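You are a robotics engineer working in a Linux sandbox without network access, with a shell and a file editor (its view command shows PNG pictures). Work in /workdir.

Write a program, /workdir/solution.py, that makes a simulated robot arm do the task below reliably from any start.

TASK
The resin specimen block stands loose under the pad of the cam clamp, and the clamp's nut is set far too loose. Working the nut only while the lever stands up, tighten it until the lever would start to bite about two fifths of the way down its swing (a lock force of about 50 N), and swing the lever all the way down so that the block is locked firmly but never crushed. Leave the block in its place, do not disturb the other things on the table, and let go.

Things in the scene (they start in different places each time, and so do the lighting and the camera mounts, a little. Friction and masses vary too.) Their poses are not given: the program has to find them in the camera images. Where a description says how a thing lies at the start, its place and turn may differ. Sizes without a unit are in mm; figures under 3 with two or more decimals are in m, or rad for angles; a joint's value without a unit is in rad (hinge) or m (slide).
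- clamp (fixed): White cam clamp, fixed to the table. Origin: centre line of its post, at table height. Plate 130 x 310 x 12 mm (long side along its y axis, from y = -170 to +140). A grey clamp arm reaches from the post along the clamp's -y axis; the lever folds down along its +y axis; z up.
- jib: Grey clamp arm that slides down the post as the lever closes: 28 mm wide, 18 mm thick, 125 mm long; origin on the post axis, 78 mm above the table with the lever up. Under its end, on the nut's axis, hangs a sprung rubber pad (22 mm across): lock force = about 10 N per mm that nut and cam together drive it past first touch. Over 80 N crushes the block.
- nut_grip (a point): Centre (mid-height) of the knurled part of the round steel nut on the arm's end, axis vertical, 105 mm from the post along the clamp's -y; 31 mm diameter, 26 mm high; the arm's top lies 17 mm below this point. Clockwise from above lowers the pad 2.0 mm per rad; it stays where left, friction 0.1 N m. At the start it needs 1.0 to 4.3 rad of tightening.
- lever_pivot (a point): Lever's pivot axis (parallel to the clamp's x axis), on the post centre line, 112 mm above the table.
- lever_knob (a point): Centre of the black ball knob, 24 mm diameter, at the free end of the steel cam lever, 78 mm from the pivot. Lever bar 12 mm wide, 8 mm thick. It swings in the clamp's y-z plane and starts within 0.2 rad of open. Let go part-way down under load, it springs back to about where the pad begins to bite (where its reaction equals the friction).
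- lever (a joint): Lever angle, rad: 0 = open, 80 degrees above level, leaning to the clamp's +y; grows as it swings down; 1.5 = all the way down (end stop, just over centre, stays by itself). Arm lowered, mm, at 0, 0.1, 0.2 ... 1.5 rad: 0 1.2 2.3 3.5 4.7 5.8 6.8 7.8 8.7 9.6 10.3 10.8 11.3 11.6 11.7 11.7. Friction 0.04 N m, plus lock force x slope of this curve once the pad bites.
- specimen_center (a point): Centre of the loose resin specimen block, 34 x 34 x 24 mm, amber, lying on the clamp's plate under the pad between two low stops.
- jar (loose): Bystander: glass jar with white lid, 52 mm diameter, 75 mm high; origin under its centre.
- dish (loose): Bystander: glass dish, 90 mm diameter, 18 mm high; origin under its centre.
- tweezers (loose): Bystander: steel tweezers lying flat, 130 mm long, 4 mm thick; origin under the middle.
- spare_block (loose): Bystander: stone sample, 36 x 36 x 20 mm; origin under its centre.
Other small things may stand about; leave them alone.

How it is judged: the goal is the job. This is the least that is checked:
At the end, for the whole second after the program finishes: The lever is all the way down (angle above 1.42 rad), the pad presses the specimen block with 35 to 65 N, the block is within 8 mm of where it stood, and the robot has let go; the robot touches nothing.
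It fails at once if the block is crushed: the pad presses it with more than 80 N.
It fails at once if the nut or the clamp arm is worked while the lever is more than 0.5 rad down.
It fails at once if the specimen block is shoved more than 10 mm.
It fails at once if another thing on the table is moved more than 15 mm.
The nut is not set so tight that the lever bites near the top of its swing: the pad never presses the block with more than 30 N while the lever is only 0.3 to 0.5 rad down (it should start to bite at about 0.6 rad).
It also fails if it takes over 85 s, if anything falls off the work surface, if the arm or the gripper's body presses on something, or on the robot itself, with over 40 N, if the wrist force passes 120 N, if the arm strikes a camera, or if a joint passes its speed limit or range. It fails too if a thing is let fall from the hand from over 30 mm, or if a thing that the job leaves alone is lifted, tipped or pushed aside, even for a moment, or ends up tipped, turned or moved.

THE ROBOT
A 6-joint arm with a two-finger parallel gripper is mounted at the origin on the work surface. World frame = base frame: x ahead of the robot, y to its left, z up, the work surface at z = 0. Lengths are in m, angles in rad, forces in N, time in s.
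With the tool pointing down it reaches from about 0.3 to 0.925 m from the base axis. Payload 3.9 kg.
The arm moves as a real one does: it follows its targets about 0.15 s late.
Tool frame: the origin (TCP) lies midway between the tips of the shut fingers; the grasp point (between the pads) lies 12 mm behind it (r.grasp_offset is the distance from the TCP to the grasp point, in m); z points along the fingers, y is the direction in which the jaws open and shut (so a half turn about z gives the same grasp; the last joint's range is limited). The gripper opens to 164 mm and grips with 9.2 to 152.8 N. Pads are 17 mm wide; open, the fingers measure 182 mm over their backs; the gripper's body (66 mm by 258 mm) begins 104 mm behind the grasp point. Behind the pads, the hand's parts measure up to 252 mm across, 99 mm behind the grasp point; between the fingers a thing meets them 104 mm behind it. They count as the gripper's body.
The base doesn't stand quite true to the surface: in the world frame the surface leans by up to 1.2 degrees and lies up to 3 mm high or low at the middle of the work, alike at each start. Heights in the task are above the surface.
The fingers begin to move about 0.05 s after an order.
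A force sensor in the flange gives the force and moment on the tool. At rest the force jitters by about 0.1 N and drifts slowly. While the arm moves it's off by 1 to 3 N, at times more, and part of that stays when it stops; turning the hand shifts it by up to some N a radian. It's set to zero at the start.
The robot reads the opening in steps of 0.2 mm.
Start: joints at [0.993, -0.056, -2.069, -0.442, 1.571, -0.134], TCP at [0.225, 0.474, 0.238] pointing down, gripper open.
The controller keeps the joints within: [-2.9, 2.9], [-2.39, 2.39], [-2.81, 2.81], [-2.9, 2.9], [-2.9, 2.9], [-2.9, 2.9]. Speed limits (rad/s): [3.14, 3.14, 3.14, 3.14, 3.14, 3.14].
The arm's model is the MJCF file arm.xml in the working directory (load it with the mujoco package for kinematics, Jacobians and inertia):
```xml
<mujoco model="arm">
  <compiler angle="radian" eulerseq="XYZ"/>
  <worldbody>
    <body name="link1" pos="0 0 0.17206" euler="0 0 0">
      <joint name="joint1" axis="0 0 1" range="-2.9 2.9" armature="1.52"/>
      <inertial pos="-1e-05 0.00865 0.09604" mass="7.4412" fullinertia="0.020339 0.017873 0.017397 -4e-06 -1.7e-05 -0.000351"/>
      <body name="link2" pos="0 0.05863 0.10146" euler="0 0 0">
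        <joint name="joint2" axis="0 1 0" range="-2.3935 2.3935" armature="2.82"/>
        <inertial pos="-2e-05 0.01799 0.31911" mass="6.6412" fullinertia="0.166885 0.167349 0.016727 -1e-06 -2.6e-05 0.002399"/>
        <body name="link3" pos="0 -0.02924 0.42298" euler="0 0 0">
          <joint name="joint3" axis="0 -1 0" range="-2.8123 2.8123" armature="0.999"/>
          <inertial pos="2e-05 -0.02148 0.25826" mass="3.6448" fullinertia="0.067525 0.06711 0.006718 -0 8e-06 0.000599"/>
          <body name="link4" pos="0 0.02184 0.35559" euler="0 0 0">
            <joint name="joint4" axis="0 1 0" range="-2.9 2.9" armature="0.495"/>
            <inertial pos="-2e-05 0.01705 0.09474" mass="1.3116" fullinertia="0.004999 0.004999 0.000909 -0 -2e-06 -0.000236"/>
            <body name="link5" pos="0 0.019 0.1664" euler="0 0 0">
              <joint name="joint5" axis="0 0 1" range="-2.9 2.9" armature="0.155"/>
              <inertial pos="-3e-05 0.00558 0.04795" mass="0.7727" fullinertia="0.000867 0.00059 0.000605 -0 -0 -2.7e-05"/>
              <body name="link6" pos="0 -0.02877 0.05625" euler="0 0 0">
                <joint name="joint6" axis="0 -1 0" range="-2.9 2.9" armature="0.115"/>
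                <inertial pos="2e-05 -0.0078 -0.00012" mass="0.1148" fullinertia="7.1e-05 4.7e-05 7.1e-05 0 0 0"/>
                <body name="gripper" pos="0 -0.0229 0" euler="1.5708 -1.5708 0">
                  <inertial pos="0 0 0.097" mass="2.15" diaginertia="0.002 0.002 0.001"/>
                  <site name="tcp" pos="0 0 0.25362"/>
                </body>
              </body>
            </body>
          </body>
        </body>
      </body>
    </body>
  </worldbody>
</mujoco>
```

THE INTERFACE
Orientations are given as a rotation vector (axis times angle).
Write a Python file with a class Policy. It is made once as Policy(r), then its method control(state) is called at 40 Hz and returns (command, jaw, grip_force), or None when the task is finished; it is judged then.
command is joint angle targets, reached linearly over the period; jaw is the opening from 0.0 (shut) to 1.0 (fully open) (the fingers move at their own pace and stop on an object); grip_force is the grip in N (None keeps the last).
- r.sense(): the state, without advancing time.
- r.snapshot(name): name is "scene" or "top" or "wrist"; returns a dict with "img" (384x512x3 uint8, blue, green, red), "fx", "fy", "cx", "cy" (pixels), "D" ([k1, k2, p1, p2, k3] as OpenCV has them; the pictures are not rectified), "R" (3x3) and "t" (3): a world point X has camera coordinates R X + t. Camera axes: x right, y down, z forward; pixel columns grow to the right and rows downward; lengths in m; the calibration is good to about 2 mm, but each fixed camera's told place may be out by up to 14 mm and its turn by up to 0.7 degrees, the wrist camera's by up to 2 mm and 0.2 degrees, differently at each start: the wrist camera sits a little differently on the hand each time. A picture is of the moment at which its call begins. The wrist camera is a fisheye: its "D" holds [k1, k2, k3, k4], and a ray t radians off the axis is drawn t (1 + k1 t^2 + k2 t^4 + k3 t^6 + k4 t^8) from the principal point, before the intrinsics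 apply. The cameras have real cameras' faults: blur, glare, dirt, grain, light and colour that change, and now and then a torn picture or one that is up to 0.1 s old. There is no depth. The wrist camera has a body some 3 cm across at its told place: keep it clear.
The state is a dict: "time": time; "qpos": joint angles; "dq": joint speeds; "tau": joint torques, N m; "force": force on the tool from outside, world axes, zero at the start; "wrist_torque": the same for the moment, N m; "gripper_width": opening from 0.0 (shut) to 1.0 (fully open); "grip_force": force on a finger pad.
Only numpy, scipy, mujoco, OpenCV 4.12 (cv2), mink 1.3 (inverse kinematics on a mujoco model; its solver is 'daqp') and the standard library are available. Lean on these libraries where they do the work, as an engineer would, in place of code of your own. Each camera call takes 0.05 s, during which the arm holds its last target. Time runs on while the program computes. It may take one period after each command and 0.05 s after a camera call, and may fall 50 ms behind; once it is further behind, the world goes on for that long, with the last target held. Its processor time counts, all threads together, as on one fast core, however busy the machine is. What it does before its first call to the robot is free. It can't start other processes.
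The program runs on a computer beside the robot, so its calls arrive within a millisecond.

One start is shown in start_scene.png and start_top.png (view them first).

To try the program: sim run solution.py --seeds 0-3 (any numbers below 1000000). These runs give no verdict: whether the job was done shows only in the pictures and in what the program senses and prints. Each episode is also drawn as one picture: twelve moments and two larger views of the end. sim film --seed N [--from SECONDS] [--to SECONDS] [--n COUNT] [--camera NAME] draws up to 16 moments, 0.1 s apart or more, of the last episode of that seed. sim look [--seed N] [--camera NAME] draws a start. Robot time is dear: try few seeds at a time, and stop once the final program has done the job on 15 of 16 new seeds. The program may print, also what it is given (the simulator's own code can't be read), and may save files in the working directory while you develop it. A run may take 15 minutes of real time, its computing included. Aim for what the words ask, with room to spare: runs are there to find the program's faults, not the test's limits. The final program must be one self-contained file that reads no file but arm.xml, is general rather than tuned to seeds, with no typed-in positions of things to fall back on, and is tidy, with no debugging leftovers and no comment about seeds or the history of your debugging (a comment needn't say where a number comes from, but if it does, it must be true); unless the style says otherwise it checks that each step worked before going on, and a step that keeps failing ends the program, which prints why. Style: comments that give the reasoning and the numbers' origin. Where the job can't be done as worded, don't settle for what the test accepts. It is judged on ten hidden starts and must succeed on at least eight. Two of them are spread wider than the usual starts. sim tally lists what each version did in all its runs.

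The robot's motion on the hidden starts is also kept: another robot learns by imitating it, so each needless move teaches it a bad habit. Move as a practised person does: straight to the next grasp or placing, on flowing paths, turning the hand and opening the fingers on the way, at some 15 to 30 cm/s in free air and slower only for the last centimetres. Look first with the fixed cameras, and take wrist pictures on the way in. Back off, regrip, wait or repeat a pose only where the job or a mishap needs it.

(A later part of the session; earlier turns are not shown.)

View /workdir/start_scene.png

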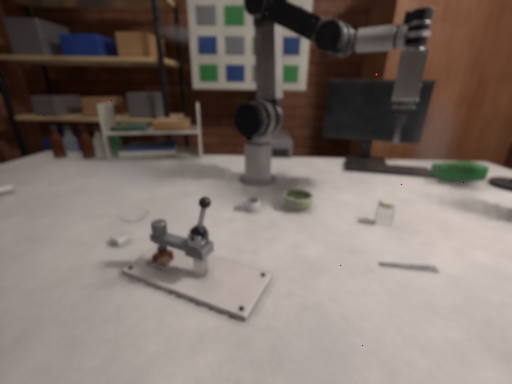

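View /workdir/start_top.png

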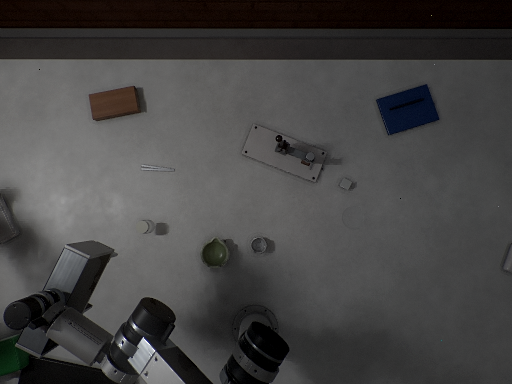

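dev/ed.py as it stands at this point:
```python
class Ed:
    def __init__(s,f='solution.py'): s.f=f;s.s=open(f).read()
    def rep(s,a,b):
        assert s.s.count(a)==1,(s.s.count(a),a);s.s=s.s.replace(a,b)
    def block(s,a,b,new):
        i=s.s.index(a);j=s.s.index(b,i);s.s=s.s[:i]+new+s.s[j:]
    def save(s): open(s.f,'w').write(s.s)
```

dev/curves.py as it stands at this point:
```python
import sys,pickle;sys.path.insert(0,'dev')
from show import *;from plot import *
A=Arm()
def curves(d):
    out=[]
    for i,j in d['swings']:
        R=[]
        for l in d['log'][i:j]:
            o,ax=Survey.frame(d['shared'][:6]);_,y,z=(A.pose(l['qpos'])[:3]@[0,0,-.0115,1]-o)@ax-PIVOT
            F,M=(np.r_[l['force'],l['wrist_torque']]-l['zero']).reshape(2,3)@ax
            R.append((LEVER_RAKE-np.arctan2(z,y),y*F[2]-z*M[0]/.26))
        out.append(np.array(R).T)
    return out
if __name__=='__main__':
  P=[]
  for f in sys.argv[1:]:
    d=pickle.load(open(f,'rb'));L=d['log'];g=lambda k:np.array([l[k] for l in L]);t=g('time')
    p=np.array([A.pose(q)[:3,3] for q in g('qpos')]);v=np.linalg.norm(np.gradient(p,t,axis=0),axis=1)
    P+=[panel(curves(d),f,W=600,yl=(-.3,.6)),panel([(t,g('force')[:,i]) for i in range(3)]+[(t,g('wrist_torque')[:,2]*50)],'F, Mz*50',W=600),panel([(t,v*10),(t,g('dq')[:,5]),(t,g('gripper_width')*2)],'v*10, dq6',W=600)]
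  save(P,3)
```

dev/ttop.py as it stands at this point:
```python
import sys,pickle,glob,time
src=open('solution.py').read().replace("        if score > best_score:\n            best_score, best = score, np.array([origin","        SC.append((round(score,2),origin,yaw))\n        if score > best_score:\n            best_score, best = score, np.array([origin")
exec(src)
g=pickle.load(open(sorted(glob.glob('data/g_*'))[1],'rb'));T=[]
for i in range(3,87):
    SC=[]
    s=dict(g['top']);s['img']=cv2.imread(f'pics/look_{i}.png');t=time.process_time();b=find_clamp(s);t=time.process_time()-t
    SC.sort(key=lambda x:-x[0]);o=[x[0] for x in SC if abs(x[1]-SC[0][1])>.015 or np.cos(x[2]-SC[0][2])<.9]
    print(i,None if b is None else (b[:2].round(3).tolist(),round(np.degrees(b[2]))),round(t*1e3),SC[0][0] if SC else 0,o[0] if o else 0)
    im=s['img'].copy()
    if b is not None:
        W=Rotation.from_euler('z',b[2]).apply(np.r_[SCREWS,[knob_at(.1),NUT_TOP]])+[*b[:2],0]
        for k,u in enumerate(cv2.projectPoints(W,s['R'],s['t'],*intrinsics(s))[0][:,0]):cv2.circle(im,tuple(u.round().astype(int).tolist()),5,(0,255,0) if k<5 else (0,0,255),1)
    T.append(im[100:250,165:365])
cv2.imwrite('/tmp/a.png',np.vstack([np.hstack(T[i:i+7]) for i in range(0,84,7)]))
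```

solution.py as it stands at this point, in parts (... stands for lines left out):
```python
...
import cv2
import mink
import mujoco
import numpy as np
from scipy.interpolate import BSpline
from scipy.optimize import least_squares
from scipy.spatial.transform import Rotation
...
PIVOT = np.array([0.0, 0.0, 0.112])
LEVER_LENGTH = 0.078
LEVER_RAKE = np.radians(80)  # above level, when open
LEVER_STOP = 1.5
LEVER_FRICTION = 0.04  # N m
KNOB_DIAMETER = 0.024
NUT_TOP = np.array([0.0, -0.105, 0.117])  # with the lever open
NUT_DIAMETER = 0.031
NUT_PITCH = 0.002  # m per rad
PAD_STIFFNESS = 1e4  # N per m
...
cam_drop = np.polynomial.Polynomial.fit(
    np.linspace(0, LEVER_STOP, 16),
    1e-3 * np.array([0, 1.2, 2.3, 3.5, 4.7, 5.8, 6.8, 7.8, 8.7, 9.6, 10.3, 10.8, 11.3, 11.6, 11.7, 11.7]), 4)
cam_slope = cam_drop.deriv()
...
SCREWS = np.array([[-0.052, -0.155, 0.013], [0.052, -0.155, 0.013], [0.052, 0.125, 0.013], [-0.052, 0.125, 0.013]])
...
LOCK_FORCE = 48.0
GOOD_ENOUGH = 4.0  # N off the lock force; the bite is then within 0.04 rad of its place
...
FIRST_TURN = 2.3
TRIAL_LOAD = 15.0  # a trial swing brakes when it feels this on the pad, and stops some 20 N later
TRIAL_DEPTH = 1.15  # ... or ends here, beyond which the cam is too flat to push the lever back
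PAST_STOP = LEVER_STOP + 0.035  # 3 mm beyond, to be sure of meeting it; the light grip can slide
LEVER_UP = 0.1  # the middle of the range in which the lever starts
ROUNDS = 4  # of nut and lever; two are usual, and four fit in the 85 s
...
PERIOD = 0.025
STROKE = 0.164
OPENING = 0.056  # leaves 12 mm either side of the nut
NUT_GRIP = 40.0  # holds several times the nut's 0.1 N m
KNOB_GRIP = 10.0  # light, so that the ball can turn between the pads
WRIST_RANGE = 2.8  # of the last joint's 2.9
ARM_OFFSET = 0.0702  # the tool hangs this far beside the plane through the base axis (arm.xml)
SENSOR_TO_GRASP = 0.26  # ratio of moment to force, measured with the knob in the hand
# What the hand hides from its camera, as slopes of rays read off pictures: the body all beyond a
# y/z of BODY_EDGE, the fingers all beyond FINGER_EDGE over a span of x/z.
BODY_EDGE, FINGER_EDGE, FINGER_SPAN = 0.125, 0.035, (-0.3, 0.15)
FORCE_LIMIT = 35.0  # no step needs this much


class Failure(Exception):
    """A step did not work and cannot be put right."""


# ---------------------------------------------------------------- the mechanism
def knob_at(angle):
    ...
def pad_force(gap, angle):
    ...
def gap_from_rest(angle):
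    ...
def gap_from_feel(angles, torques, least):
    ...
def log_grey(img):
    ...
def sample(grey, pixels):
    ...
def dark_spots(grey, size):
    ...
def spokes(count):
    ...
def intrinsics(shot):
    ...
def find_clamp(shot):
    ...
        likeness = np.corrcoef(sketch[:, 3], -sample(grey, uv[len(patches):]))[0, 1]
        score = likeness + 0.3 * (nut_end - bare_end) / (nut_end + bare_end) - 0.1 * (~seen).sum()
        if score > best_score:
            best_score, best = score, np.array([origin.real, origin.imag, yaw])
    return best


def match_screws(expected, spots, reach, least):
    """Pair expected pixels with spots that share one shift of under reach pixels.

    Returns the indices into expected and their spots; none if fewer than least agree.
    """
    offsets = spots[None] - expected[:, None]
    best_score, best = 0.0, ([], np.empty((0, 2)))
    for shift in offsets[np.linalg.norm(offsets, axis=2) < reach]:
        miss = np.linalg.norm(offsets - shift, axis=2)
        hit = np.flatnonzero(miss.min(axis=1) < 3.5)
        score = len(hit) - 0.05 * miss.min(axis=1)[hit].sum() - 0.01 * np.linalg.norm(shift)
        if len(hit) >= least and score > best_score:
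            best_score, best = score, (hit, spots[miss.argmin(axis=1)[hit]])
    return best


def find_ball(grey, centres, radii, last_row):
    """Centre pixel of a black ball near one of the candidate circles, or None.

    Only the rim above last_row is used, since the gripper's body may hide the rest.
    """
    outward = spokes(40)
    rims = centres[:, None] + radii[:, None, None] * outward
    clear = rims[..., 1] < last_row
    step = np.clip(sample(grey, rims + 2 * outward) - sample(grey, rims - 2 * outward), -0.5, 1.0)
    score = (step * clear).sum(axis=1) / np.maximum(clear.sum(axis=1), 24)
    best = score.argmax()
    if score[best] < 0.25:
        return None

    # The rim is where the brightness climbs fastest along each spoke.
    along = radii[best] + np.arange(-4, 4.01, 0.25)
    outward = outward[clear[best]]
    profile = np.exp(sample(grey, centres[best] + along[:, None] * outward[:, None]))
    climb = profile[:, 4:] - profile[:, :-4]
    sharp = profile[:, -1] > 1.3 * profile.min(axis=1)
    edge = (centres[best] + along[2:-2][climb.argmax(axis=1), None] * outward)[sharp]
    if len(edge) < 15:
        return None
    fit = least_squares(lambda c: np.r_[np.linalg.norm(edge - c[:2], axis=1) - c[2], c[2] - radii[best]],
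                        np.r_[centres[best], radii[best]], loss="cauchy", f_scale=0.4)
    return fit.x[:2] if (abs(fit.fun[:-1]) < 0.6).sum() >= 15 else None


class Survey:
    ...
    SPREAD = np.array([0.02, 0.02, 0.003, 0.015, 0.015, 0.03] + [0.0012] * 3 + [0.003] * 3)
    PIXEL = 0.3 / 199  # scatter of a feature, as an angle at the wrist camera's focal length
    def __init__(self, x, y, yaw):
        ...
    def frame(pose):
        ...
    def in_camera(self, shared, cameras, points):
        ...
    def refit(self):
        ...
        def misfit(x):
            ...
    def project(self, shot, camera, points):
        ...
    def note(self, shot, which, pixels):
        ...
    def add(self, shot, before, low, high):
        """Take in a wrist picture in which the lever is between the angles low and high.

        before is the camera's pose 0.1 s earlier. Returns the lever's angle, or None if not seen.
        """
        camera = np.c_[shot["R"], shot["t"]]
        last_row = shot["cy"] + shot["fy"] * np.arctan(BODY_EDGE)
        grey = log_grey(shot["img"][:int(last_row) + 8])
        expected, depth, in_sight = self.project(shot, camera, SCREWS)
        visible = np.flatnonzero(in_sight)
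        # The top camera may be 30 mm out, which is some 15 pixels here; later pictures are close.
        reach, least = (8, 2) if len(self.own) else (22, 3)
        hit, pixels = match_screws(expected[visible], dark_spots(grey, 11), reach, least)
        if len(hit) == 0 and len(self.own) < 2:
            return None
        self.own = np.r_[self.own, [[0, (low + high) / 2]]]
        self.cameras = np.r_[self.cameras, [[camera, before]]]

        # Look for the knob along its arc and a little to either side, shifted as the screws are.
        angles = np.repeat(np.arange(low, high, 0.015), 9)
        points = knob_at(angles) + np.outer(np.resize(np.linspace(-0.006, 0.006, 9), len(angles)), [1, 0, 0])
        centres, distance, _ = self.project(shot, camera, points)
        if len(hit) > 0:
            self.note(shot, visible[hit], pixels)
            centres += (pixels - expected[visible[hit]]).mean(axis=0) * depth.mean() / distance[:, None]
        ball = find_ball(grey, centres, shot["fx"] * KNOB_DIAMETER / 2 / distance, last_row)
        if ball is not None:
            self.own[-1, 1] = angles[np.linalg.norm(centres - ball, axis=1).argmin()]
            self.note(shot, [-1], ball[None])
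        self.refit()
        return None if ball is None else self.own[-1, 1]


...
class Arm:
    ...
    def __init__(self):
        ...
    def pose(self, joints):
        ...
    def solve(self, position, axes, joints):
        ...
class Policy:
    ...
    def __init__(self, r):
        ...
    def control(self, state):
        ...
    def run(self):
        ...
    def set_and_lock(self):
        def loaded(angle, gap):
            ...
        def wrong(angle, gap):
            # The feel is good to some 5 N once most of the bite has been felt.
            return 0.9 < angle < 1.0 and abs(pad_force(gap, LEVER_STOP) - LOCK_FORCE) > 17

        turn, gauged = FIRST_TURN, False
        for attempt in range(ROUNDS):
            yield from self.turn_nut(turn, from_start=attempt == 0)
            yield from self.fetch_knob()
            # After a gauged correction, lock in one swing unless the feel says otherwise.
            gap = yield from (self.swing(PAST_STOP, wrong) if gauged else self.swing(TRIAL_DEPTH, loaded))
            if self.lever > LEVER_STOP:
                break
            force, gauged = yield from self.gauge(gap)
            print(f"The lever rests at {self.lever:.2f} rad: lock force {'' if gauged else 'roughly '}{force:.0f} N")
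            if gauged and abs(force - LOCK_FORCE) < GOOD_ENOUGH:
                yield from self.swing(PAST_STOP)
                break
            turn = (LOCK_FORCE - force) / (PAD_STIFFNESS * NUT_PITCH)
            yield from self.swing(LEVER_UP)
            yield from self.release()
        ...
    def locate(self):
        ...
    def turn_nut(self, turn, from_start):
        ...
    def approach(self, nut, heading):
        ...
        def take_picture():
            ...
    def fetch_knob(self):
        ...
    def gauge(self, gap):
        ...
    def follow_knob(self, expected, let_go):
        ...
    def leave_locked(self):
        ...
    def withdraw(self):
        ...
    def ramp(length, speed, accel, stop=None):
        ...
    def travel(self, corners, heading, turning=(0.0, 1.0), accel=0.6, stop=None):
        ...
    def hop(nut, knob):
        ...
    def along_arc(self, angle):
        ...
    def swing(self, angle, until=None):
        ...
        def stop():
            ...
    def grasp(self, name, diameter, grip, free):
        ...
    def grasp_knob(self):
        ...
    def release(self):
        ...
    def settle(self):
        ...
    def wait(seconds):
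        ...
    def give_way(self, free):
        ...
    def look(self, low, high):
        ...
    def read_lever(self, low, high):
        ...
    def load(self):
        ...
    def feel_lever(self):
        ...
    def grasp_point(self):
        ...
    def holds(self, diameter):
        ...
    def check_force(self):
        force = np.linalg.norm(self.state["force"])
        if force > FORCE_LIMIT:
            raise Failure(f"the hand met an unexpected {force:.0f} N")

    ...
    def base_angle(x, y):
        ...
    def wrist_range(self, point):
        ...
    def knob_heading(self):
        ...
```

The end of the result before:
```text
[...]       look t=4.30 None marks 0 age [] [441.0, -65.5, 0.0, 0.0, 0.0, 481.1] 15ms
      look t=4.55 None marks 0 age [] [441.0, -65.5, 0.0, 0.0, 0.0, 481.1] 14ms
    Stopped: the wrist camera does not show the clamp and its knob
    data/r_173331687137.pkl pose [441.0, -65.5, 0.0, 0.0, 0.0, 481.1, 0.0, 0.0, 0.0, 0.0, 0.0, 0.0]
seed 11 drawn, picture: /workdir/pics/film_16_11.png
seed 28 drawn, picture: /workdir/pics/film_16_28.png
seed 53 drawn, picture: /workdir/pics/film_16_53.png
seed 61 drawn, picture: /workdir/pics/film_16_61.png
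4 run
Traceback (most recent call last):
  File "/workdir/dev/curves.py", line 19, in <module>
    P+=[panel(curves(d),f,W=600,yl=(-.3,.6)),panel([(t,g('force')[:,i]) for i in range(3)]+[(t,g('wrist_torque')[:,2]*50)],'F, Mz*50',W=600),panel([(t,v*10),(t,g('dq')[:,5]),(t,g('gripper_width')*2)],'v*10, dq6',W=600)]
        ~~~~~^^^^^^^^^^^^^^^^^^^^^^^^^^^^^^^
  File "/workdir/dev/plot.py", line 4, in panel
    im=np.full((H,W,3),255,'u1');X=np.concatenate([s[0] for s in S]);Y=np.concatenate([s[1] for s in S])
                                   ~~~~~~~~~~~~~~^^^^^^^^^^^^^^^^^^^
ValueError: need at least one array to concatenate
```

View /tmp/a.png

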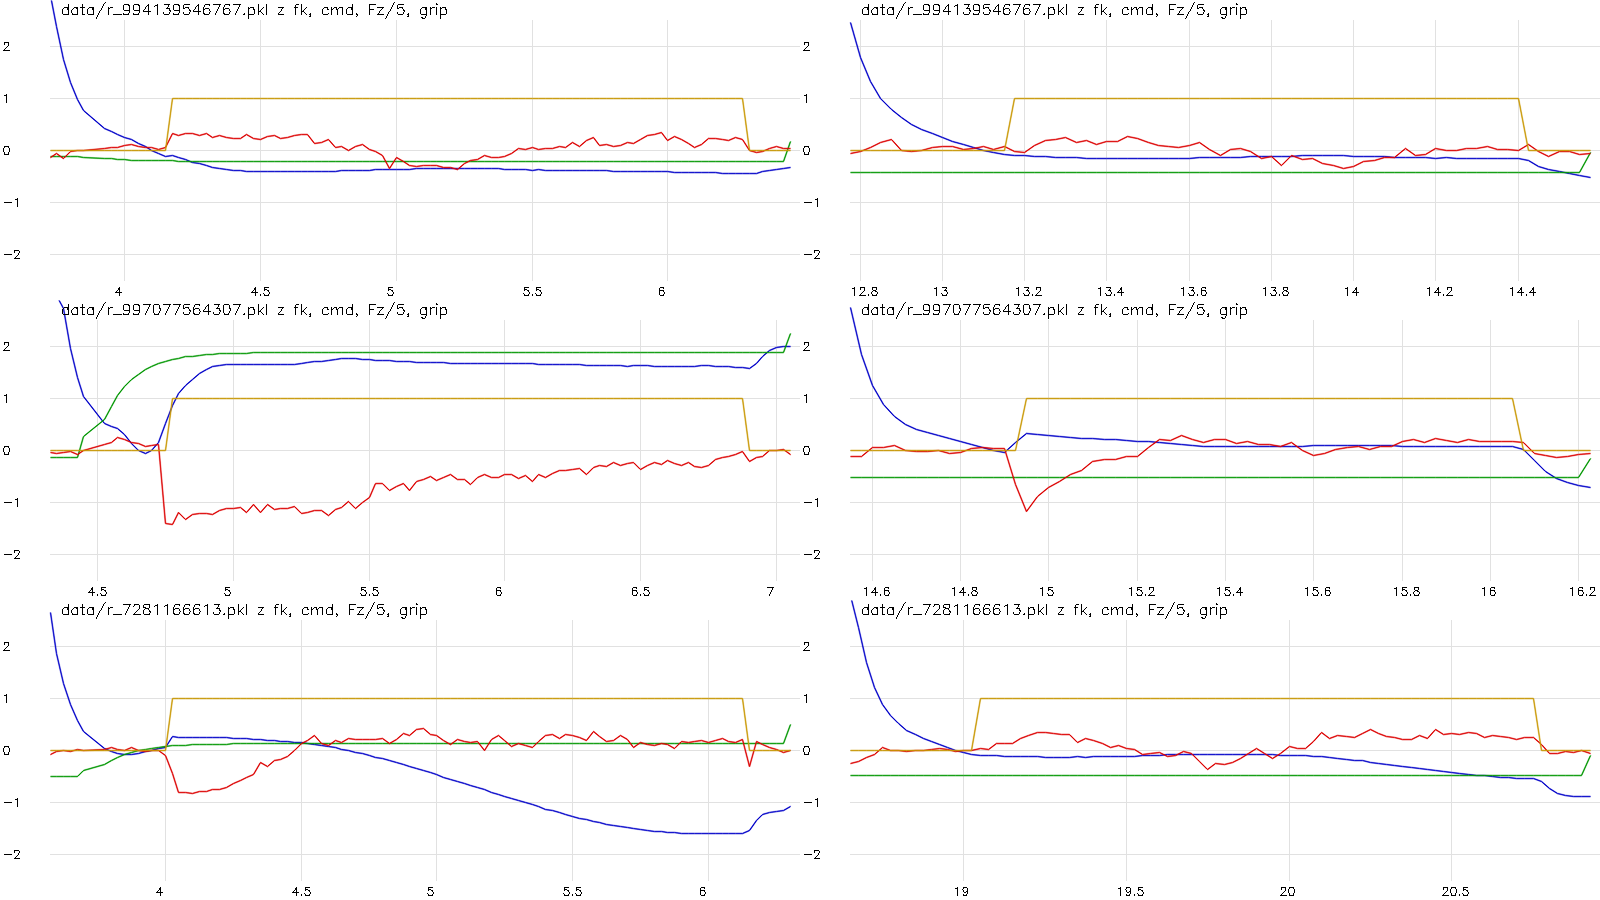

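```bash
cd /workdir; python - <<'E'
import sys;sys.path.insert(0,'dev')
from ed import Ed
e=Ed();rep,block=e.rep,e.block
block("def match_screws","def find_ball",'''def match_screws(expected, spots, reach):
    """Pair expected pixels with spots (clearest first) that share one shift of under reach pixels.

    Returns the indices into expected and their spots; none unless at least two agree.
    """
    offsets = spots[None] - expected[:, None]
    best_score, best = 0.0, (np.empty(0, int), np.empty((0, 2)))
    for shift in offsets[np.linalg.norm(offsets, axis=2) < reach]:
        miss = np.linalg.norm(offsets - shift, axis=2)
        hit = np.flatnonzero(miss.min(axis=1) < 3.0)
        nearest = miss.argmin(axis=1)[hit]
        score = (1 - 0.1 * miss[hit, nearest] - 0.01 * nearest).sum()
        if len(hit) >= 2 and score > best_score:
            best_score, best = score, (hit, spots[nearest])
    return best


''')
block("        reach, least = (8, 2)","        self.refit()\n        return None if",'''        hit, pixels = match_screws(expected[visible], dark_spots(grey, 11), 8 if len(self.own) else 22)
        hit = visible[hit]

        # Look for the knob along its arc and a little to either side, shifted as the screws are.
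        angles = np.repeat(np.arange(low, high, 0.015), 9)
        points = knob_at(angles) + np.outer(np.resize(np.linspace(-0.006, 0.006, 9), len(angles)), [1, 0, 0])
        centres, distance, _ = self.project(shot, camera, points)
        if len(hit) > 0:
            centres += (pixels - expected[hit]).mean(axis=0) * depth[hit].mean() / distance[:, None]
        ball = find_ball(grey, centres, shot["fx"] * KNOB_DIAMETER / 2 / distance, last_row)

        # Two spots can agree by chance, so the first picture must show three things.
        if len(hit) + (ball is not None) < (1 if len(self.own) else 3):
            return None
        angle = (low + high) / 2 if ball is None else angles[np.linalg.norm(centres - ball, axis=1).argmin()]
        self.own = np.r_[self.own, [[0, angle]]]
        self.cameras = np.r_[self.cameras, [[camera, before]]]
        if ball is not None:
            hit, pixels = np.r_[hit, -1], np.r_[pixels, [ball]]
        rays = np.c_[cv2.fisheye.undistortPoints(pixels[None], *intrinsics(shot))[0], np.ones(len(hit))]
        rays /= np.linalg.norm(rays, axis=1, keepdims=True)
        self.marks = np.r_[self.marks, np.c_[np.full(len(hit), len(self.own) - 1), hit, rays]]
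''')
block("    def note(","    def add(","")
rep('''            yield from self.swing(LEVER_UP)
''','''            yield from self.swing(LEVER_UP - 0.04)  # the ball trails the hand by about this much
            self.lever = LEVER_UP
''')
e.save()
E
sed -i 's/P+=\[panel(curves(d),f/P+=[panel(curves(d) or [([0,1],[0,0])],f/' dev/curves.py
python dev/show.py data/r_173331687137.pkl data/r_187691428299.pkl data/r_190431343443.pkl;  cp /tmp/a.png /tmp/b.png; python dev/curves.py $(grep -o 'data/r_.*pkl' /tmp/o | head -3)
```

View /tmp/b.png

View /tmp/a.png

```text
data/r_173331687137.pkl [444.37 -48.95  -1.07   5.89  -9.9  467.42   0.05  -0.06   0.16   0.38  -4.89   1.22]
2.98 0.174 [0.04 0.17] 2:[-0.1  -0.09] 3:[-0.2   0.07] -1:[-0.39 -0.11]
3.15 0.179 [0.01 0.17] 0:[ 0.07 -0.14] 2:[-0.06  0.09] 3:[-0.09  0.02] -1:[-0.06 -0.02]
3.33 0.181 [0.03 0.17] 0:[0.07 0.14] 2:[-0.07  0.07] 3:[0.02 0.07] -1:[-0.03 -0.01]
3.80 0.176 [0.   0.17] 2:[-0.07  0.04] 3:[ 0.11 -0.03] -1:[0.09 0.03]
4.05 0.175 [-0.    0.17] 2:[0.02 0.04] 3:[ 0.12 -0.09] -1:[0.08 0.02]
4.30 0.173 [-0.    0.17] 2:[0.01 0.04] 3:[ 0.13 -0.12] -1:[0.02 0.  ]
4.55 0.173 [0.   0.17] 2:[-0.    0.01] 3:[ 0.1  -0.08] -1:[0.07 0.02]
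data/r_187691428299.pkl [ 597.19  -71.91    1.26   -0.66  -13.97 -861.81    0.77    1.     -0.     -1.56    0.01    8.38]
2.95 0.116 [-0.    0.13] 0:[-0.21  0.06] 2:[ 0.02 -0.03] 3:[-0.    0.26] -1:[-0.11 -0.15]
3.40 0.117 [0.   0.13] 0:[ 0.07 -0.07] 2:[ 0.03 -0.16] 3:[ 0.01 -0.02] -1:[-0.03 -0.05]
6.62 0.111 [-0.    0.12] 1:[-0.16 -0.01] 2:[0.15 0.03] -1:[ 0.03 -0.06]
10.28 0.446 [0.   0.45] 2:[0.05 0.04] 3:[-0.05  0.1 ] -1:[-0.24 -0.01]
14.65 0.155 [0.   0.16] 2:[ 0.17 -0.15] 3:[0.17 0.02] -1:[0.26 0.13]
18.43 1.507 [-0.    1.51] 2:[0.06 0.07] 3:[-0.02  0.12] -1:[-0.14 -0.05]
data/r_190431343443.pkl [690.85 174.3    1.53   1.86 -12.14 109.56  -0.52  -0.85  -0.43   1.66  -1.33   7.27]
2.73 0.179 [-0.01  0.17] 0:[-0.13 -0.2 ] 2:[0.12 0.05] 3:[-0.08  0.14] -1:[-0.03 -0.04]
3.17 0.183 [-0.02  0.17] 0:[0.06 0.04] 2:[ 0.15 -0.13] 3:[-0.07  0.06] -1:[0.06 0.09]
6.38 0.174 [0.   0.17] 1:[-0.01 -0.  ] 2:[ 0.12 -0.16] -1:[-0.01  0.01]
10.32 0.755 [0.   0.76] 2:[ 0.05 -0.07] 3:[-0.18  0.  ] -1:[-0.17 -0.01]
14.53 0.165 [0.   0.17] -1:[ 0.1  -0.02]
18.25 1.523 [-0.    1.52] 2:[0.13 0.03] 3:[-0.02  0.12] -1:[-0.11 -0.05]
```

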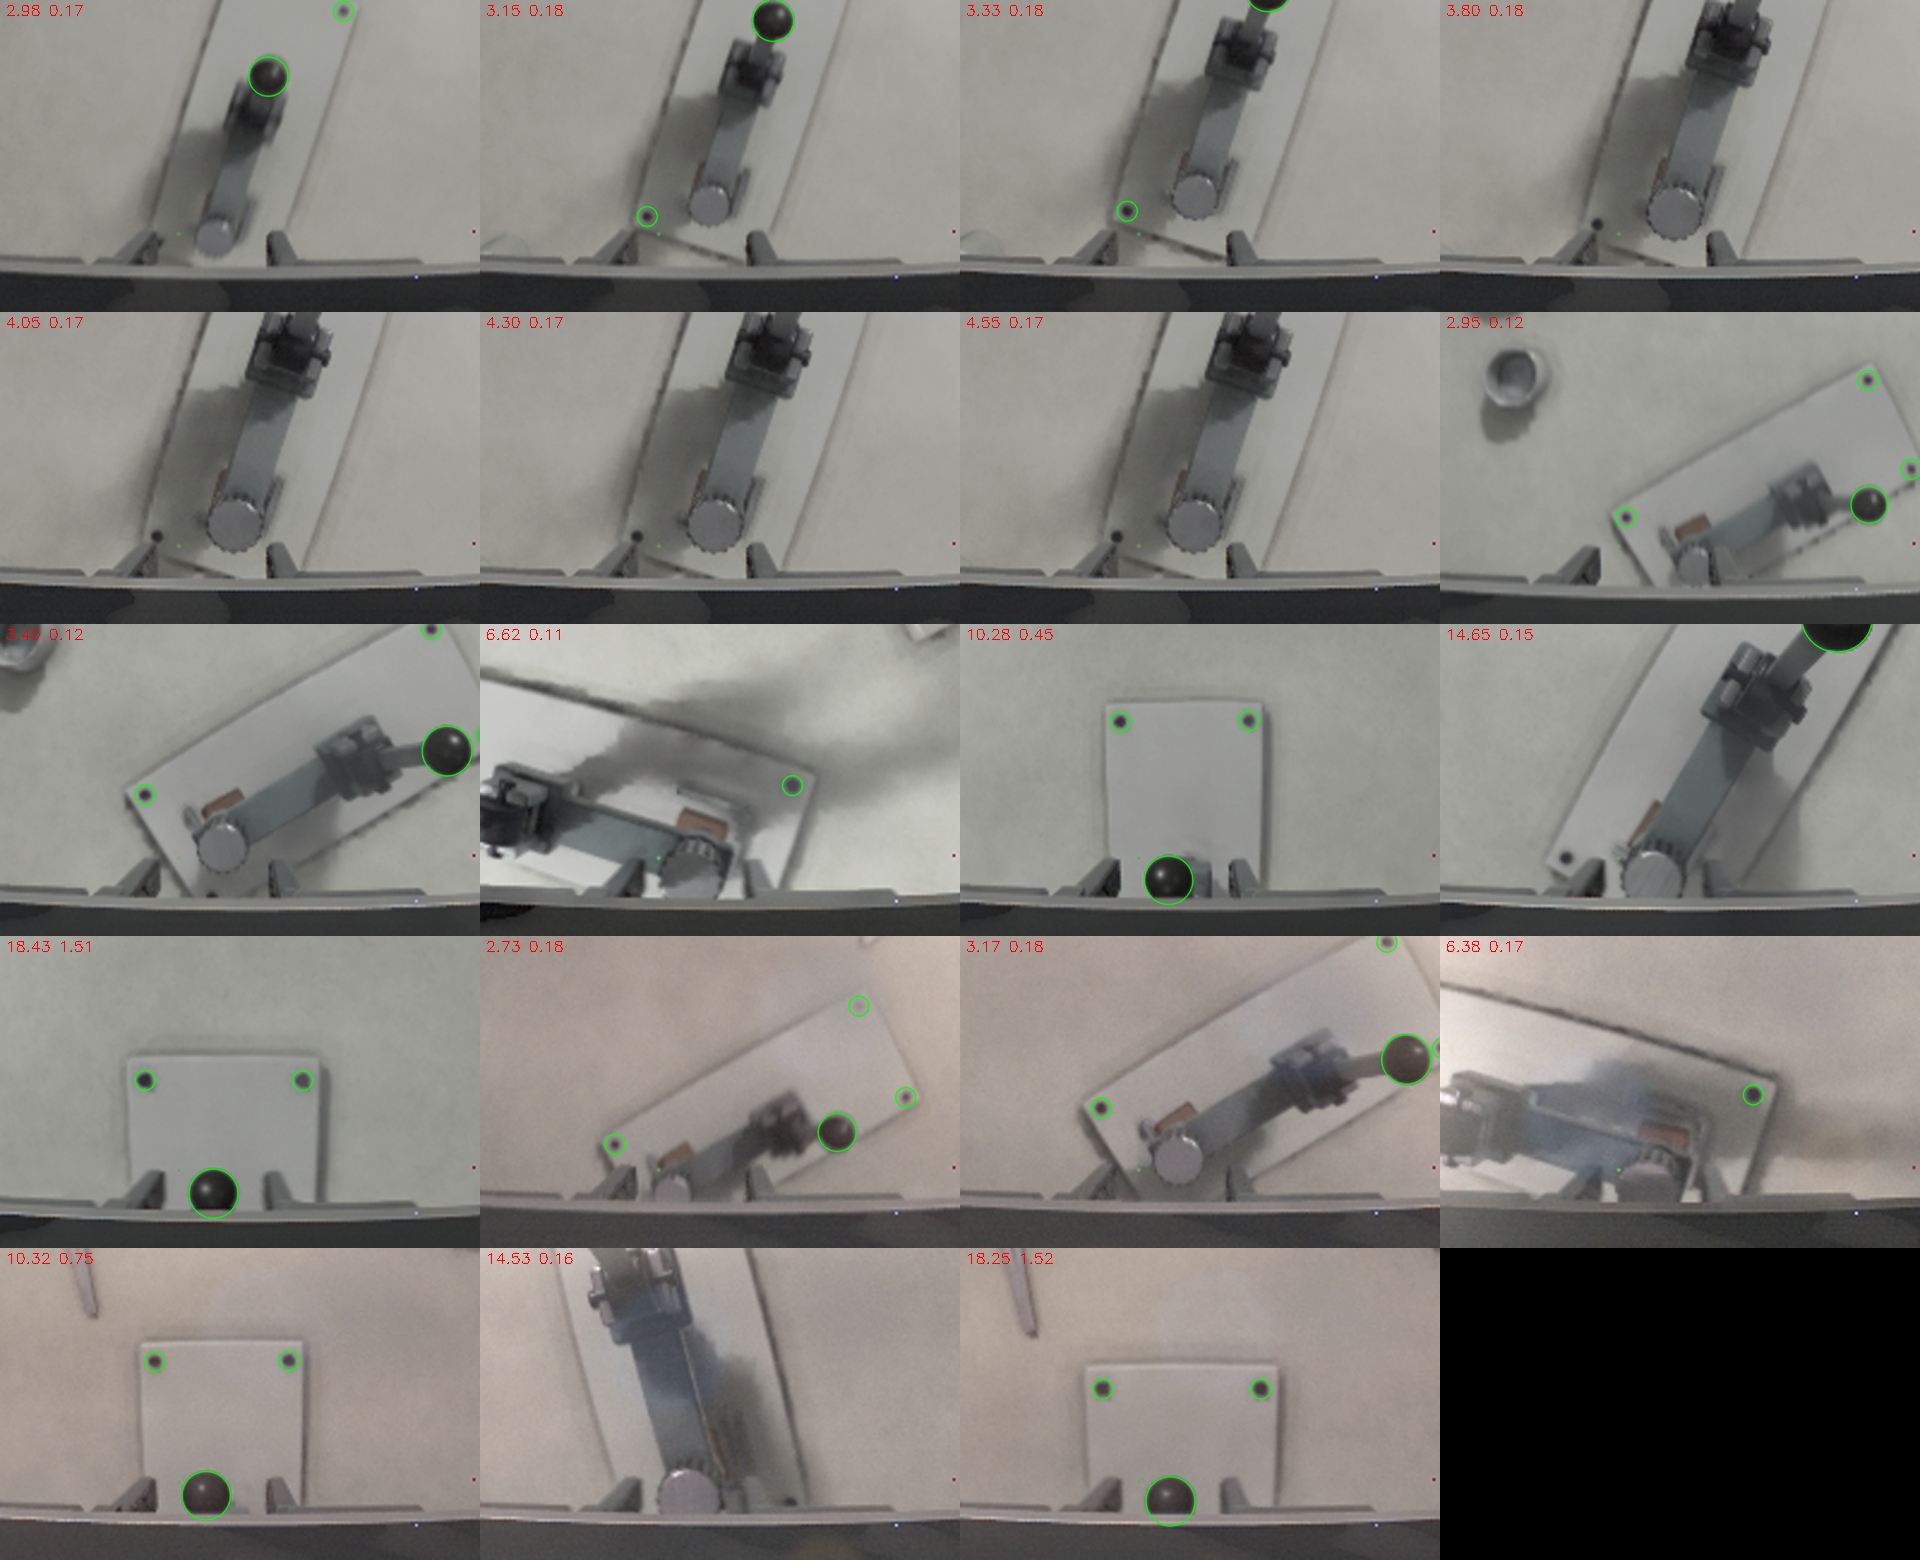

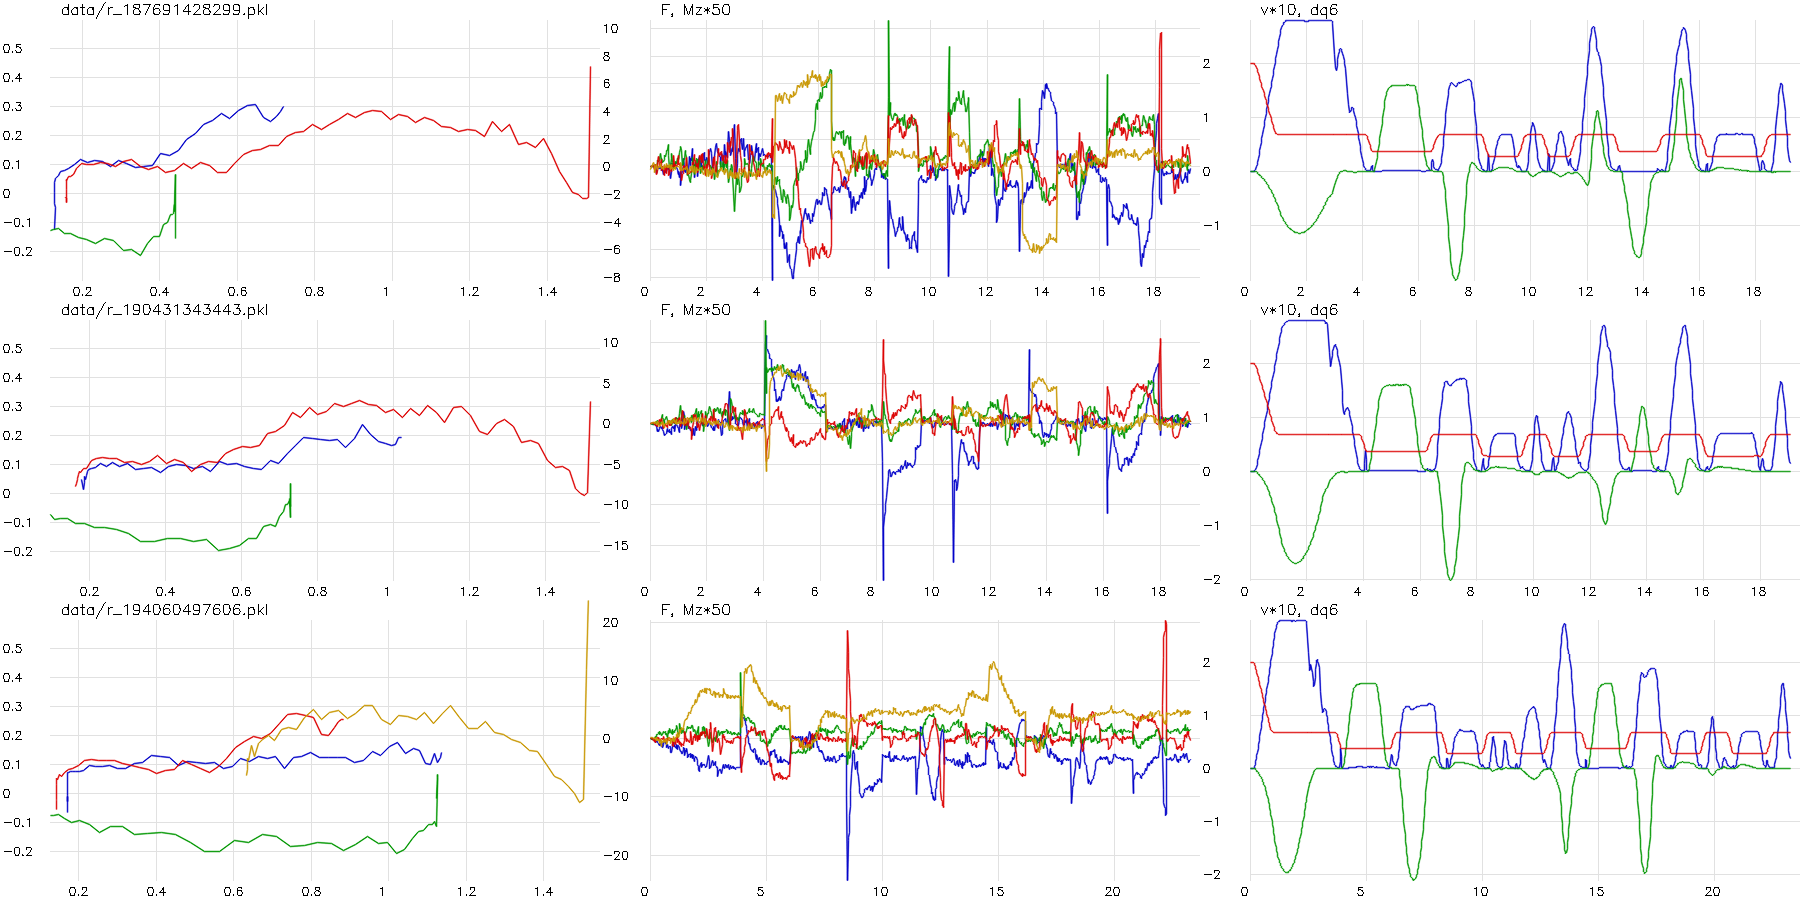

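```bash
cd /workdir; python - <<'E'
import sys;sys.path.insert(0,'dev')
from ed import Ed
e=Ed();rep,block=e.rep,e.block
rep("FORCE_LIMIT = 35.0  # no step needs this much\n","""# Force readings that end the job. In free air it is well over the sensor's drift; with the fingers
# shut it is twice the brief jolt that they give as they centre on a fixed part.
FREE_LIMIT, GRIP_LIMIT = 25.0, 55.0
""")
rep("if force > FORCE_LIMIT:","if force > (FREE_LIMIT if self.opening > 0 else GRIP_LIMIT):")
e.save()
E
seq 100 225 | xargs -n1 -I{} sim look --seed {} --camera top >/dev/null 2>&1; ls pics/look* | wc -l; sed -i 's/range(3,87)/range(87,213)/; s/range(0,84,7)/range(0,126,7)/' dev/ttop.py; python dev/ttop.py > /tmp/o2;  awk '{print $(NF-1)-$NF, $0}' /tmp/o2 | sort -n | head -5; awk '{print $(NF-1), $0}' /tmp/o2 | sort -n | head -4; grep -E " -?(1[0-9][0-9]|[4-9][0-9])\)|None" /tmp/o2; sed -n '/^class Policy/,$p' solution.py
```

```text
212
0.29 147 ([0.505, 0.129], 26) 22 0.99 0.7
0.5 115 ([0.521, 0.106], 19) 24 1.17 0.67
0.51 155 ([0.442, -0.102], 27) 29 1.22 0.71
0.56 146 ([0.461, -0.03], -12) 20 1.18 0.62
0.58 179 ([0.582, -0.086], -30) 29 1.14 0.56
0.99 147 ([0.505, 0.129], 26) 22 0.99 0.7
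1.0 140 ([0.693, -0.046], -9) 27 1.0 0.29
1.06 101 ([0.64, 0.061], 3) 25 1.06 0.1
1.08 151 ([0.552, -0.032], -27) 21 1.08 0.46
119 ([0.417, 0.138], 48) 19 1.23 0.04
183 ([0.501, 0.026], 45) 23 1.22 0.22
192 ([0.488, -0.113], -40) 24 1.19 0.42
201 ([0.589, 0.078], 41) 21 1.16 0.02
class Policy:
    """Each step of the job is a generator that sets the hand's target and yields once a period."""

    def __init__(self, r):
        self.r = r
        self.arm = Arm()
        self.state = r.sense()
        self.joints = self.state["qpos"].copy()
        self.opening, self.grip = STROKE, KNOB_GRIP
        self.survey = None
        self.pose = None  # of the clamp; trails the survey, so that corrections blend in
        self.point = None  # target of the grasp point, between the pads
        self.heading = None  # target yaw of the hand's x axis, the side its camera is on
        self.lever = LEVER_UP
        self.zero = np.zeros(6)  # force and moment read just before the last grasp
        self.steps = self.run()

    def control(self, state):
        self.state = state
        try:
            next(self.steps)
        except StopIteration:
            return None
        if self.opening > 0:  # while it grips, the part itself guides the hand
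            self.pose += 0.2 * (self.survey.shared[:6] - self.pose)
        origin, axes = Survey.frame(self.pose)
        hand = axes @ Rotation.from_euler("xz", [np.pi, self.heading]).as_matrix()
        tip = origin + axes @ self.point + self.r.grasp_offset * hand[:, 2]
        self.joints = self.arm.solve(tip, hand, self.joints)
        return self.joints, self.opening / STROKE, self.grip

    # ---- the job

    def run(self):
        try:
            self.locate()
            yield from self.set_and_lock()
        except Failure as why:
            print("Stopped:", why)
        if self.survey is not None and self.opening < STROKE:
            yield from self.withdraw()

    def set_and_lock(self):
        def loaded(angle, gap):
            return pad_force(gap, angle) > TRIAL_LOAD

        def wrong(angle, gap):
            # The feel is good to some 5 N once most of the bite has been felt.
            return 0.9 < angle < 1.0 and abs(pad_force(gap, LEVER_STOP) - LOCK_FORCE) > 17

        turn, gauged = FIRST_TURN, False
        for attempt in range(ROUNDS):
            yield from self.turn_nut(turn, from_start=attempt == 0)
            yield from self.fetch_knob()
            # After a gauged correction, lock in one swing unless the feel says otherwise.
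            gap = yield from (self.swing(PAST_STOP, wrong) if gauged else self.swing(TRIAL_DEPTH, loaded))
            if self.lever > LEVER_STOP:
                break
            force, gauged = yield from self.gauge(gap)
            print(f"The lever rests at {self.lever:.2f} rad: lock force {'' if gauged else 'roughly '}{force:.0f} N")
            if gauged and abs(force - LOCK_FORCE) < GOOD_ENOUGH:
                yield from self.swing(PAST_STOP)
                break
            turn = (LOCK_FORCE - force) / (PAD_STIFFNESS * NUT_PITCH)
            yield from self.swing(LEVER_UP - 0.04)  # the ball trails the hand by about this much
            self.lever = LEVER_UP
            yield from self.release()
        else:
            raise Failure(f"the nut was still not right after {ROUNDS} settings")
        yield from self.leave_locked()

    def locate(self):
        """Find the clamp from above. Two pictures must agree, as one may be torn."""
        finds = []
        for _ in range(8):
            find = find_clamp(self.r.snapshot("top"))
            if find is None:
                continue
            if any(np.hypot(*(find - other)[:2]) < 0.006 and np.cos(find[2] - other[2]) > 0.998 for other in finds):
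                break
            finds.append(find)
        else:
            raise Failure("the top camera does not show the clamp")
        # Count the yaw so that the heading for the knob is the one nearest the wrist's middle.
        x, y, yaw = find
        yaw = (yaw + 1.5 * np.pi - self.base_angle(x, y)) % (2 * np.pi) - 1.5 * np.pi + self.base_angle(x, y)
        self.survey = Survey(x, y, yaw)
        self.pose = self.survey.shared[:6].copy()
        self.point = self.grasp_point()
        self.heading = self.joints[0] - self.joints[5] - yaw

    def turn_nut(self, turn, from_start):
        """Go to the nut and turn it clockwise by turn, in one stroke."""
        # Grip the top 15 mm: the gripper's body then sweeps 10 mm above the standing knob.
        nut = NUT_TOP - [0, 0, cam_drop(self.lever) + 0.015 - self.r.grasp_offset]
        # Wind up on the way: the first time as far as still shows the camera the knob, later by half
        # the stroke, so that the way here and the way back share the turning.
        low, high = self.wrist_range(NUT_TOP)
        start = np.clip(2.6 if from_start else np.pi / 2 + turn / 2, low + max(turn, 0), high + min(turn, 0))
        self.opening = OPENING
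        if from_start:
            yield from self.approach(nut, start)
        else:
            yield from self.travel(self.hop(nut, self.point)[::-1], start, turning=(0.25, 1.0))
        level = np.diag([1, 1, 0])
        yield from self.grasp("nut", NUT_DIAMETER, NUT_GRIP, level)

        # The nut rides on the clamp arm, so 1 mm up or down moves the lever by 0.09 rad. The robot's
        # joints creep by that much under the grip's side loads, so hold the measured height.
        height, torque = self.grasp_point()[2], 0.0
        for done in self.ramp(abs(turn), speed=1.6, accel=4.0):
            self.heading = start - np.sign(turn) * done
            self.give_way(level)
            self.point[2] += 3.0 * PERIOD * (height - self.grasp_point()[2])
            torque = max(torque, abs(self.load()[1]))
            yield
        yield from self.settle()
        # The pads would slip at about 1 N m; well under that, the nut has turned with the hand.
        if torque > 0.6 or not self.holds(NUT_DIAMETER):
            raise Failure(f"the nut did not turn with the hand (torque {torque:.2f} N m)")
        self.lever = max(self.lever + (height - self.grasp_point()[2]) / cam_slope(self.lever), 0)
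        yield from self.release()
        # A picture from this new heading also separates the camera's mounting error from the clamp's place.
        angle = self.look(-0.1, 0.45)
        if angle is not None:
            self.lever = angle

    def approach(self, nut, heading):
        """One sweep from the start, over the lever and down around the nut, taking pictures on the way."""
        above = np.r_[nut[:2], 0.26]  # the fingertips pass some 45 mm over the knob
        back = np.r_[self.point[:2], above[2]] - above
        corner = above + back * min(0.2 / np.linalg.norm(back), 0.5)
        angles = []

        def take_picture():
            angle = self.look(-0.1, 0.3)
            if angle is not None:
                angles.append(angle)

        # The gripper's body hides the far screws until the hand is nearly over the nut. The last
        # picture, on the slow way down, is the least spoilt by motion.
        stations = [0.235, 0.21, 0.18, 0.15]
        for _ in self.travel([self.point, corner, above, nut + [0, 0, 0.02], nut], heading, turning=(0.0, 0.75),
                             accel=0.3, stop=lambda: self.point[2] < 0.175 and not angles):
            yield
            if stations and np.linalg.norm((self.point - nut)[:2]) < 0.06 and self.point[2] < stations[0]:
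                stations.pop(0)
                if not angles or not stations:
                    take_picture()
        if not np.allclose(self.point, nut):
            # The pictures on the way were no good, so the hand has stopped short: look from there.
            for _ in range(4):
                yield from self.wait(0.2)
                take_picture()
                if angles:
                    break
            else:
                raise Failure("the wrist camera does not show the clamp and its knob")
            yield from self.travel([self.point, (self.point + nut) / 2, nut], heading)
        self.lever = angles[-1]

    def fetch_knob(self):
        """From the nut, slide the open fingers either side of the knob and take it."""
        yield from self.travel(self.hop(self.point, knob_at(self.lever)), self.knob_heading(), turning=(0.0, 0.75))
        yield from self.grasp_knob()

    def gauge(self, gap):
        """Let the loaded lever spring back, read its angle and take it again. gap is as felt.

        Returns the lock force, and whether the lever did spring back. If not, the pad had hardly
        bitten, and the force is only a rough guess.
        """
        while True:
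            let_go = self.lever
            yield from self.release()
            rests = np.linspace(0.2, let_go, 50)
            yield from self.follow_knob(np.interp(gap, gap_from_rest(rests), rests), let_go)
            yield from self.grasp_knob()
            sprang = self.lever < let_go - 0.06
            if sprang or let_go > TRIAL_DEPTH - 0.1:
                return pad_force(gap_from_rest(min(self.lever, TRIAL_DEPTH)), LEVER_STOP), sprang
            # The feel was misleading and ended the swing before the bite.
            gap = yield from self.swing(min(let_go + 0.3, TRIAL_DEPTH))

    def follow_knob(self, expected, let_go):
        """Move the open fingers along the arc to where the knob has come to rest."""
        # The gripper's body hides a knob that is higher up the arc than the fingers, so err upward.
        for angle in expected - np.array([0.02, 0.17, 0.32, 0.5, 0.7]):
            yield from self.along_arc(max(angle, LEVER_UP))
            rest = yield from self.read_lever(LEVER_UP, let_go + 0.15)
            if rest is not None:
                if abs(rest - self.lever) > 0.05:  # up to 4 mm off, the ball is still well on the pads
                    yield from self.along_arc(rest)
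                self.lever = rest
                return
        raise Failure("the knob was not seen after the lever was let go")

    def leave_locked(self):
        """Check that the lever is hard against its stop, let go, and see that it stays."""
        # The cam is flat here, so more torque than the frictions' 0.1 N m can only be the stop.
        for _ in range(3):
            if self.feel_lever()[1] > 0.25:
                break
            yield from self.swing(self.lever + 0.04)
        else:
            raise Failure("the lever's end stop was not felt")
        yield from self.release()
        # Seen from above, the angle is rough here, but a lever that springs back goes much further.
        angle = yield from self.read_lever(0.9, 1.7)
        if angle is None or angle < 1.3:
            raise Failure("the lever was not seen to stay down")
        print("The lever is locked")

    def withdraw(self):
        """Let go and rise clear of the clamp."""
        self.opening = OPENING
        if self.state["grip_force"] > 0:
            yield from self.wait(0.3)
        start = self.point
        for done in self.ramp(0.06, speed=0.2, accel=0.6):
            self.point = start + [0, 0, done]
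            yield
        yield from self.wait(0.2)

    # ---- moves

    @staticmethod
    def ramp(length, speed, accel, stop=None):
        """Distances along a move that speeds up and slows down evenly; it brakes hard once stop() is true."""
        done, rate = 0.0, 0.0
        while done < length:
            rate = min(rate + accel * PERIOD, speed, np.sqrt(2 * accel * (length - done)))
            done = min(done + rate * PERIOD, length)
            yield done
            if stop is not None and stop():
                accel *= 3
                length, stop = min(length, done + rate ** 2 / (2 * accel)), None

    def travel(self, corners, heading, turning=(0.0, 1.0), accel=0.6, stop=None):
        """Move through free air on a curve that rounds the corners, turning over the given part of it."""
        knots = np.r_[0, 0, np.linspace(0, 1, len(corners) - 1), 1, 1]
        curve = BSpline(knots, np.array(corners), 2)(np.linspace(0, 1, 200))
        along = np.r_[0, np.cumsum(np.linalg.norm(np.diff(curve, axis=0), axis=1))]
        first, turn = self.heading, heading - self.heading
        span = along[-1] * (turning[1] - turning[0])
        # The eased turn peaks at 1.5 times its mean rate; keep that to 2.3 of the joint's 3.14 rad/s.
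        speed = min(0.28, 2.3 * span / (1.5 * abs(turn) + 1e-6))
        for done in self.ramp(along[-1], speed, accel, stop):
            self.point = np.array([np.interp(done, along, c) for c in curve.T])
            share = np.clip((done - turning[0] * along[-1]) / span, 0, 1)
            self.heading = first + turn * share ** 2 * (3 - 2 * share)
            self.check_force()
            yield

    @staticmethod
    def hop(nut, knob):
        """Corners of the way from the nut to the knob: straight up off the nut, then level."""
        return [nut, nut + [0, 0, 0.02], np.r_[nut[:2], knob[2]], knob - [0, 0.02, 0], knob]

    def along_arc(self, angle):
        """Move the open fingers along the knob's arc."""
        first, offset = self.lever, self.point - knob_at(self.lever)
        for done in self.ramp(abs(angle - first), speed=2.0, accel=7.0):
            self.lever = first + np.sign(angle - first) * done
            self.point = knob_at(self.lever) + offset * (1 - done / abs(angle - first))
            self.check_force()
            yield

    def swing(self, angle, until=None):
        """Swing the held knob to angle, or until(its angle, gap) holds. Returns the gap as felt."""
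        first, felt, gap = self.lever, [], np.inf
        # A swing starts from where the lever rested, so the bite is not much above that; nor does
        # the first turn of the nut bring it above 0.3 rad.
        least = cam_drop(max(first - 0.05, 0.3))

        def stop():
            return until is not None and len(felt) > 0 and until(felt[-1][0], gap)

        for done in self.ramp(abs(angle - first), speed=1.5 if angle < first else 0.9, accel=4.0, stop=stop):
            reached = first + np.sign(angle - first) * done
            self.point = self.point + knob_at(reached) - knob_at(self.lever)
            self.lever = reached
            # Yield across the swing, where the lever cannot.
            forward = np.cross((knob_at(reached) - PIVOT) / LEVER_LENGTH, [1, 0, 0])
            self.give_way(np.eye(3) - np.outer(forward, forward))
            now, torque = self.feel_lever()
            if now > first + 0.08:  # by then the pads' drag on the ball has built up
                felt.append((now, torque))
                gap = gap_from_feel(*np.transpose(felt), least)
            yield
        yield from self.settle()
        if not self.holds(KNOB_DIAMETER):
            raise Failure("the knob slipped out of the fingers")
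        return gap

    def grasp(self, name, diameter, grip, free):
        """Shut the fingers on a fixed part, letting it centre the hand in the free directions."""
        yield from self.settle()
        self.zero = np.r_[self.state["force"], self.state["wrist_torque"]]
        self.opening, self.grip = 0.0, grip
        for _ in range(40):
            yield
            self.give_way(free)
            if self.holds(diameter):
                return
        raise Failure(f"the fingers missed the {name} (opening {self.state['gripper_width'] * STROKE * 1e3:.0f} mm)")

    def grasp_knob(self):
        yield from self.grasp("knob", KNOB_DIAMETER, KNOB_GRIP, np.diag([1, 0, 0]))

    def release(self):
        self.opening = OPENING
        for _ in range(40):
            yield
            if self.state["gripper_width"] * STROKE > OPENING - 0.008:
                return
        raise Failure("the fingers do not open")

    def settle(self):
        """Let the arm, which runs 0.15 s late, catch up with its target."""
        for _ in range(16):
            if abs(self.state["dq"]).max() < 0.04 and abs(self.state["qpos"] - self.joints).max() < 0.005:
                return
            yield

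    @staticmethod
    def wait(seconds):
        for _ in range(round(seconds / PERIOD)):
            yield

    def give_way(self, free):
        """Drift with the contact force in the free directions.

        The arm's stiffness is about 10 N/mm, so 0.3 mm/s per N relaxes a misfit in 0.3 s, twice
        the arm's delay. The first 2 N may be sensor error.
        """
        self.check_force()
        force = free @ self.load()[0]
        self.point = self.point + 3e-4 * PERIOD * force * (1 - 2.0 / max(np.linalg.norm(force), 2.0))

    # ---- senses

    def look(self, low, high):
        """Add a wrist picture to the survey; returns the lever's angle if the knob was seen."""
        state = self.r.sense()
        shot = self.r.snapshot("wrist")
        moved = self.arm.pose(state["qpos"]) @ np.linalg.inv(self.arm.pose(state["qpos"] - 0.1 * state["dq"]))
        return self.survey.add(shot, np.c_[shot["R"], shot["t"]] @ moved, low, high)

    def read_lever(self, low, high):
        """The lever's angle as seen from where the hand stands, or None."""
        yield from self.settle()
        for _ in range(2):
            angle = self.look(low, high)
            if angle is not None:
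                return angle
            yield
        return None

    def load(self):
        """Force on the fingertips and torque about the hand since the last grasp began.

        The level part of the force is taken from the moment, which is several times steadier.
        """
        wrench = np.r_[self.state["force"], self.state["wrist_torque"]] - self.zero
        force, moment = wrench.reshape(2, 3) @ Survey.frame(self.pose)[1]
        return np.array([-moment[1] / SENSOR_TO_GRASP, moment[0] / SENSOR_TO_GRASP, force[2]]), moment[2]

    def feel_lever(self):
        """The held lever's angle, and the torque with which it resists going down."""
        lag = self.point - self.grasp_point()
        _, y, z = reach = knob_at(self.lever) - lag - PIVOT
        return LEVER_RAKE - np.arctan2(z, y), np.cross(reach, self.load()[0])[0]

    def grasp_point(self):
        origin, axes = Survey.frame(self.pose)
        return (self.arm.pose(self.state["qpos"])[:3] @ [0, 0, -self.r.grasp_offset, 1] - origin) @ axes

    def holds(self, diameter):
        return self.state["grip_force"] > 0.7 * self.grip and abs(self.state["gripper_width"] * STROKE - diameter) < 0.003

    def check_force(self):
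        force = np.linalg.norm(self.state["force"])
        if force > (FREE_LIMIT if self.opening > 0 else GRIP_LIMIT):
            raise Failure(f"the hand met an unexpected {force:.0f} N")

    @staticmethod
    def base_angle(x, y):
        """The first joint's angle with the tool pointing down over this world point."""
        return np.arctan2(y, x) - np.arcsin(ARM_OFFSET / np.hypot(x, y))

    def wrist_range(self, point):
        """The least and greatest heading that the last joint allows over point."""
        origin, axes = Survey.frame(self.pose)
        middle = self.base_angle(*(origin + axes @ point)[:2]) - self.pose[5]
        return middle - WRIST_RANGE, middle + WRIST_RANGE

    def knob_heading(self):
        """Jaws along the pivot axis and the camera beyond the knob, as nearly as the wrist allows."""
        lows, highs = zip(self.wrist_range(knob_at(0)), self.wrist_range(knob_at(LEVER_STOP)))
        return np.clip(np.pi / 2, max(lows), min(highs))
```

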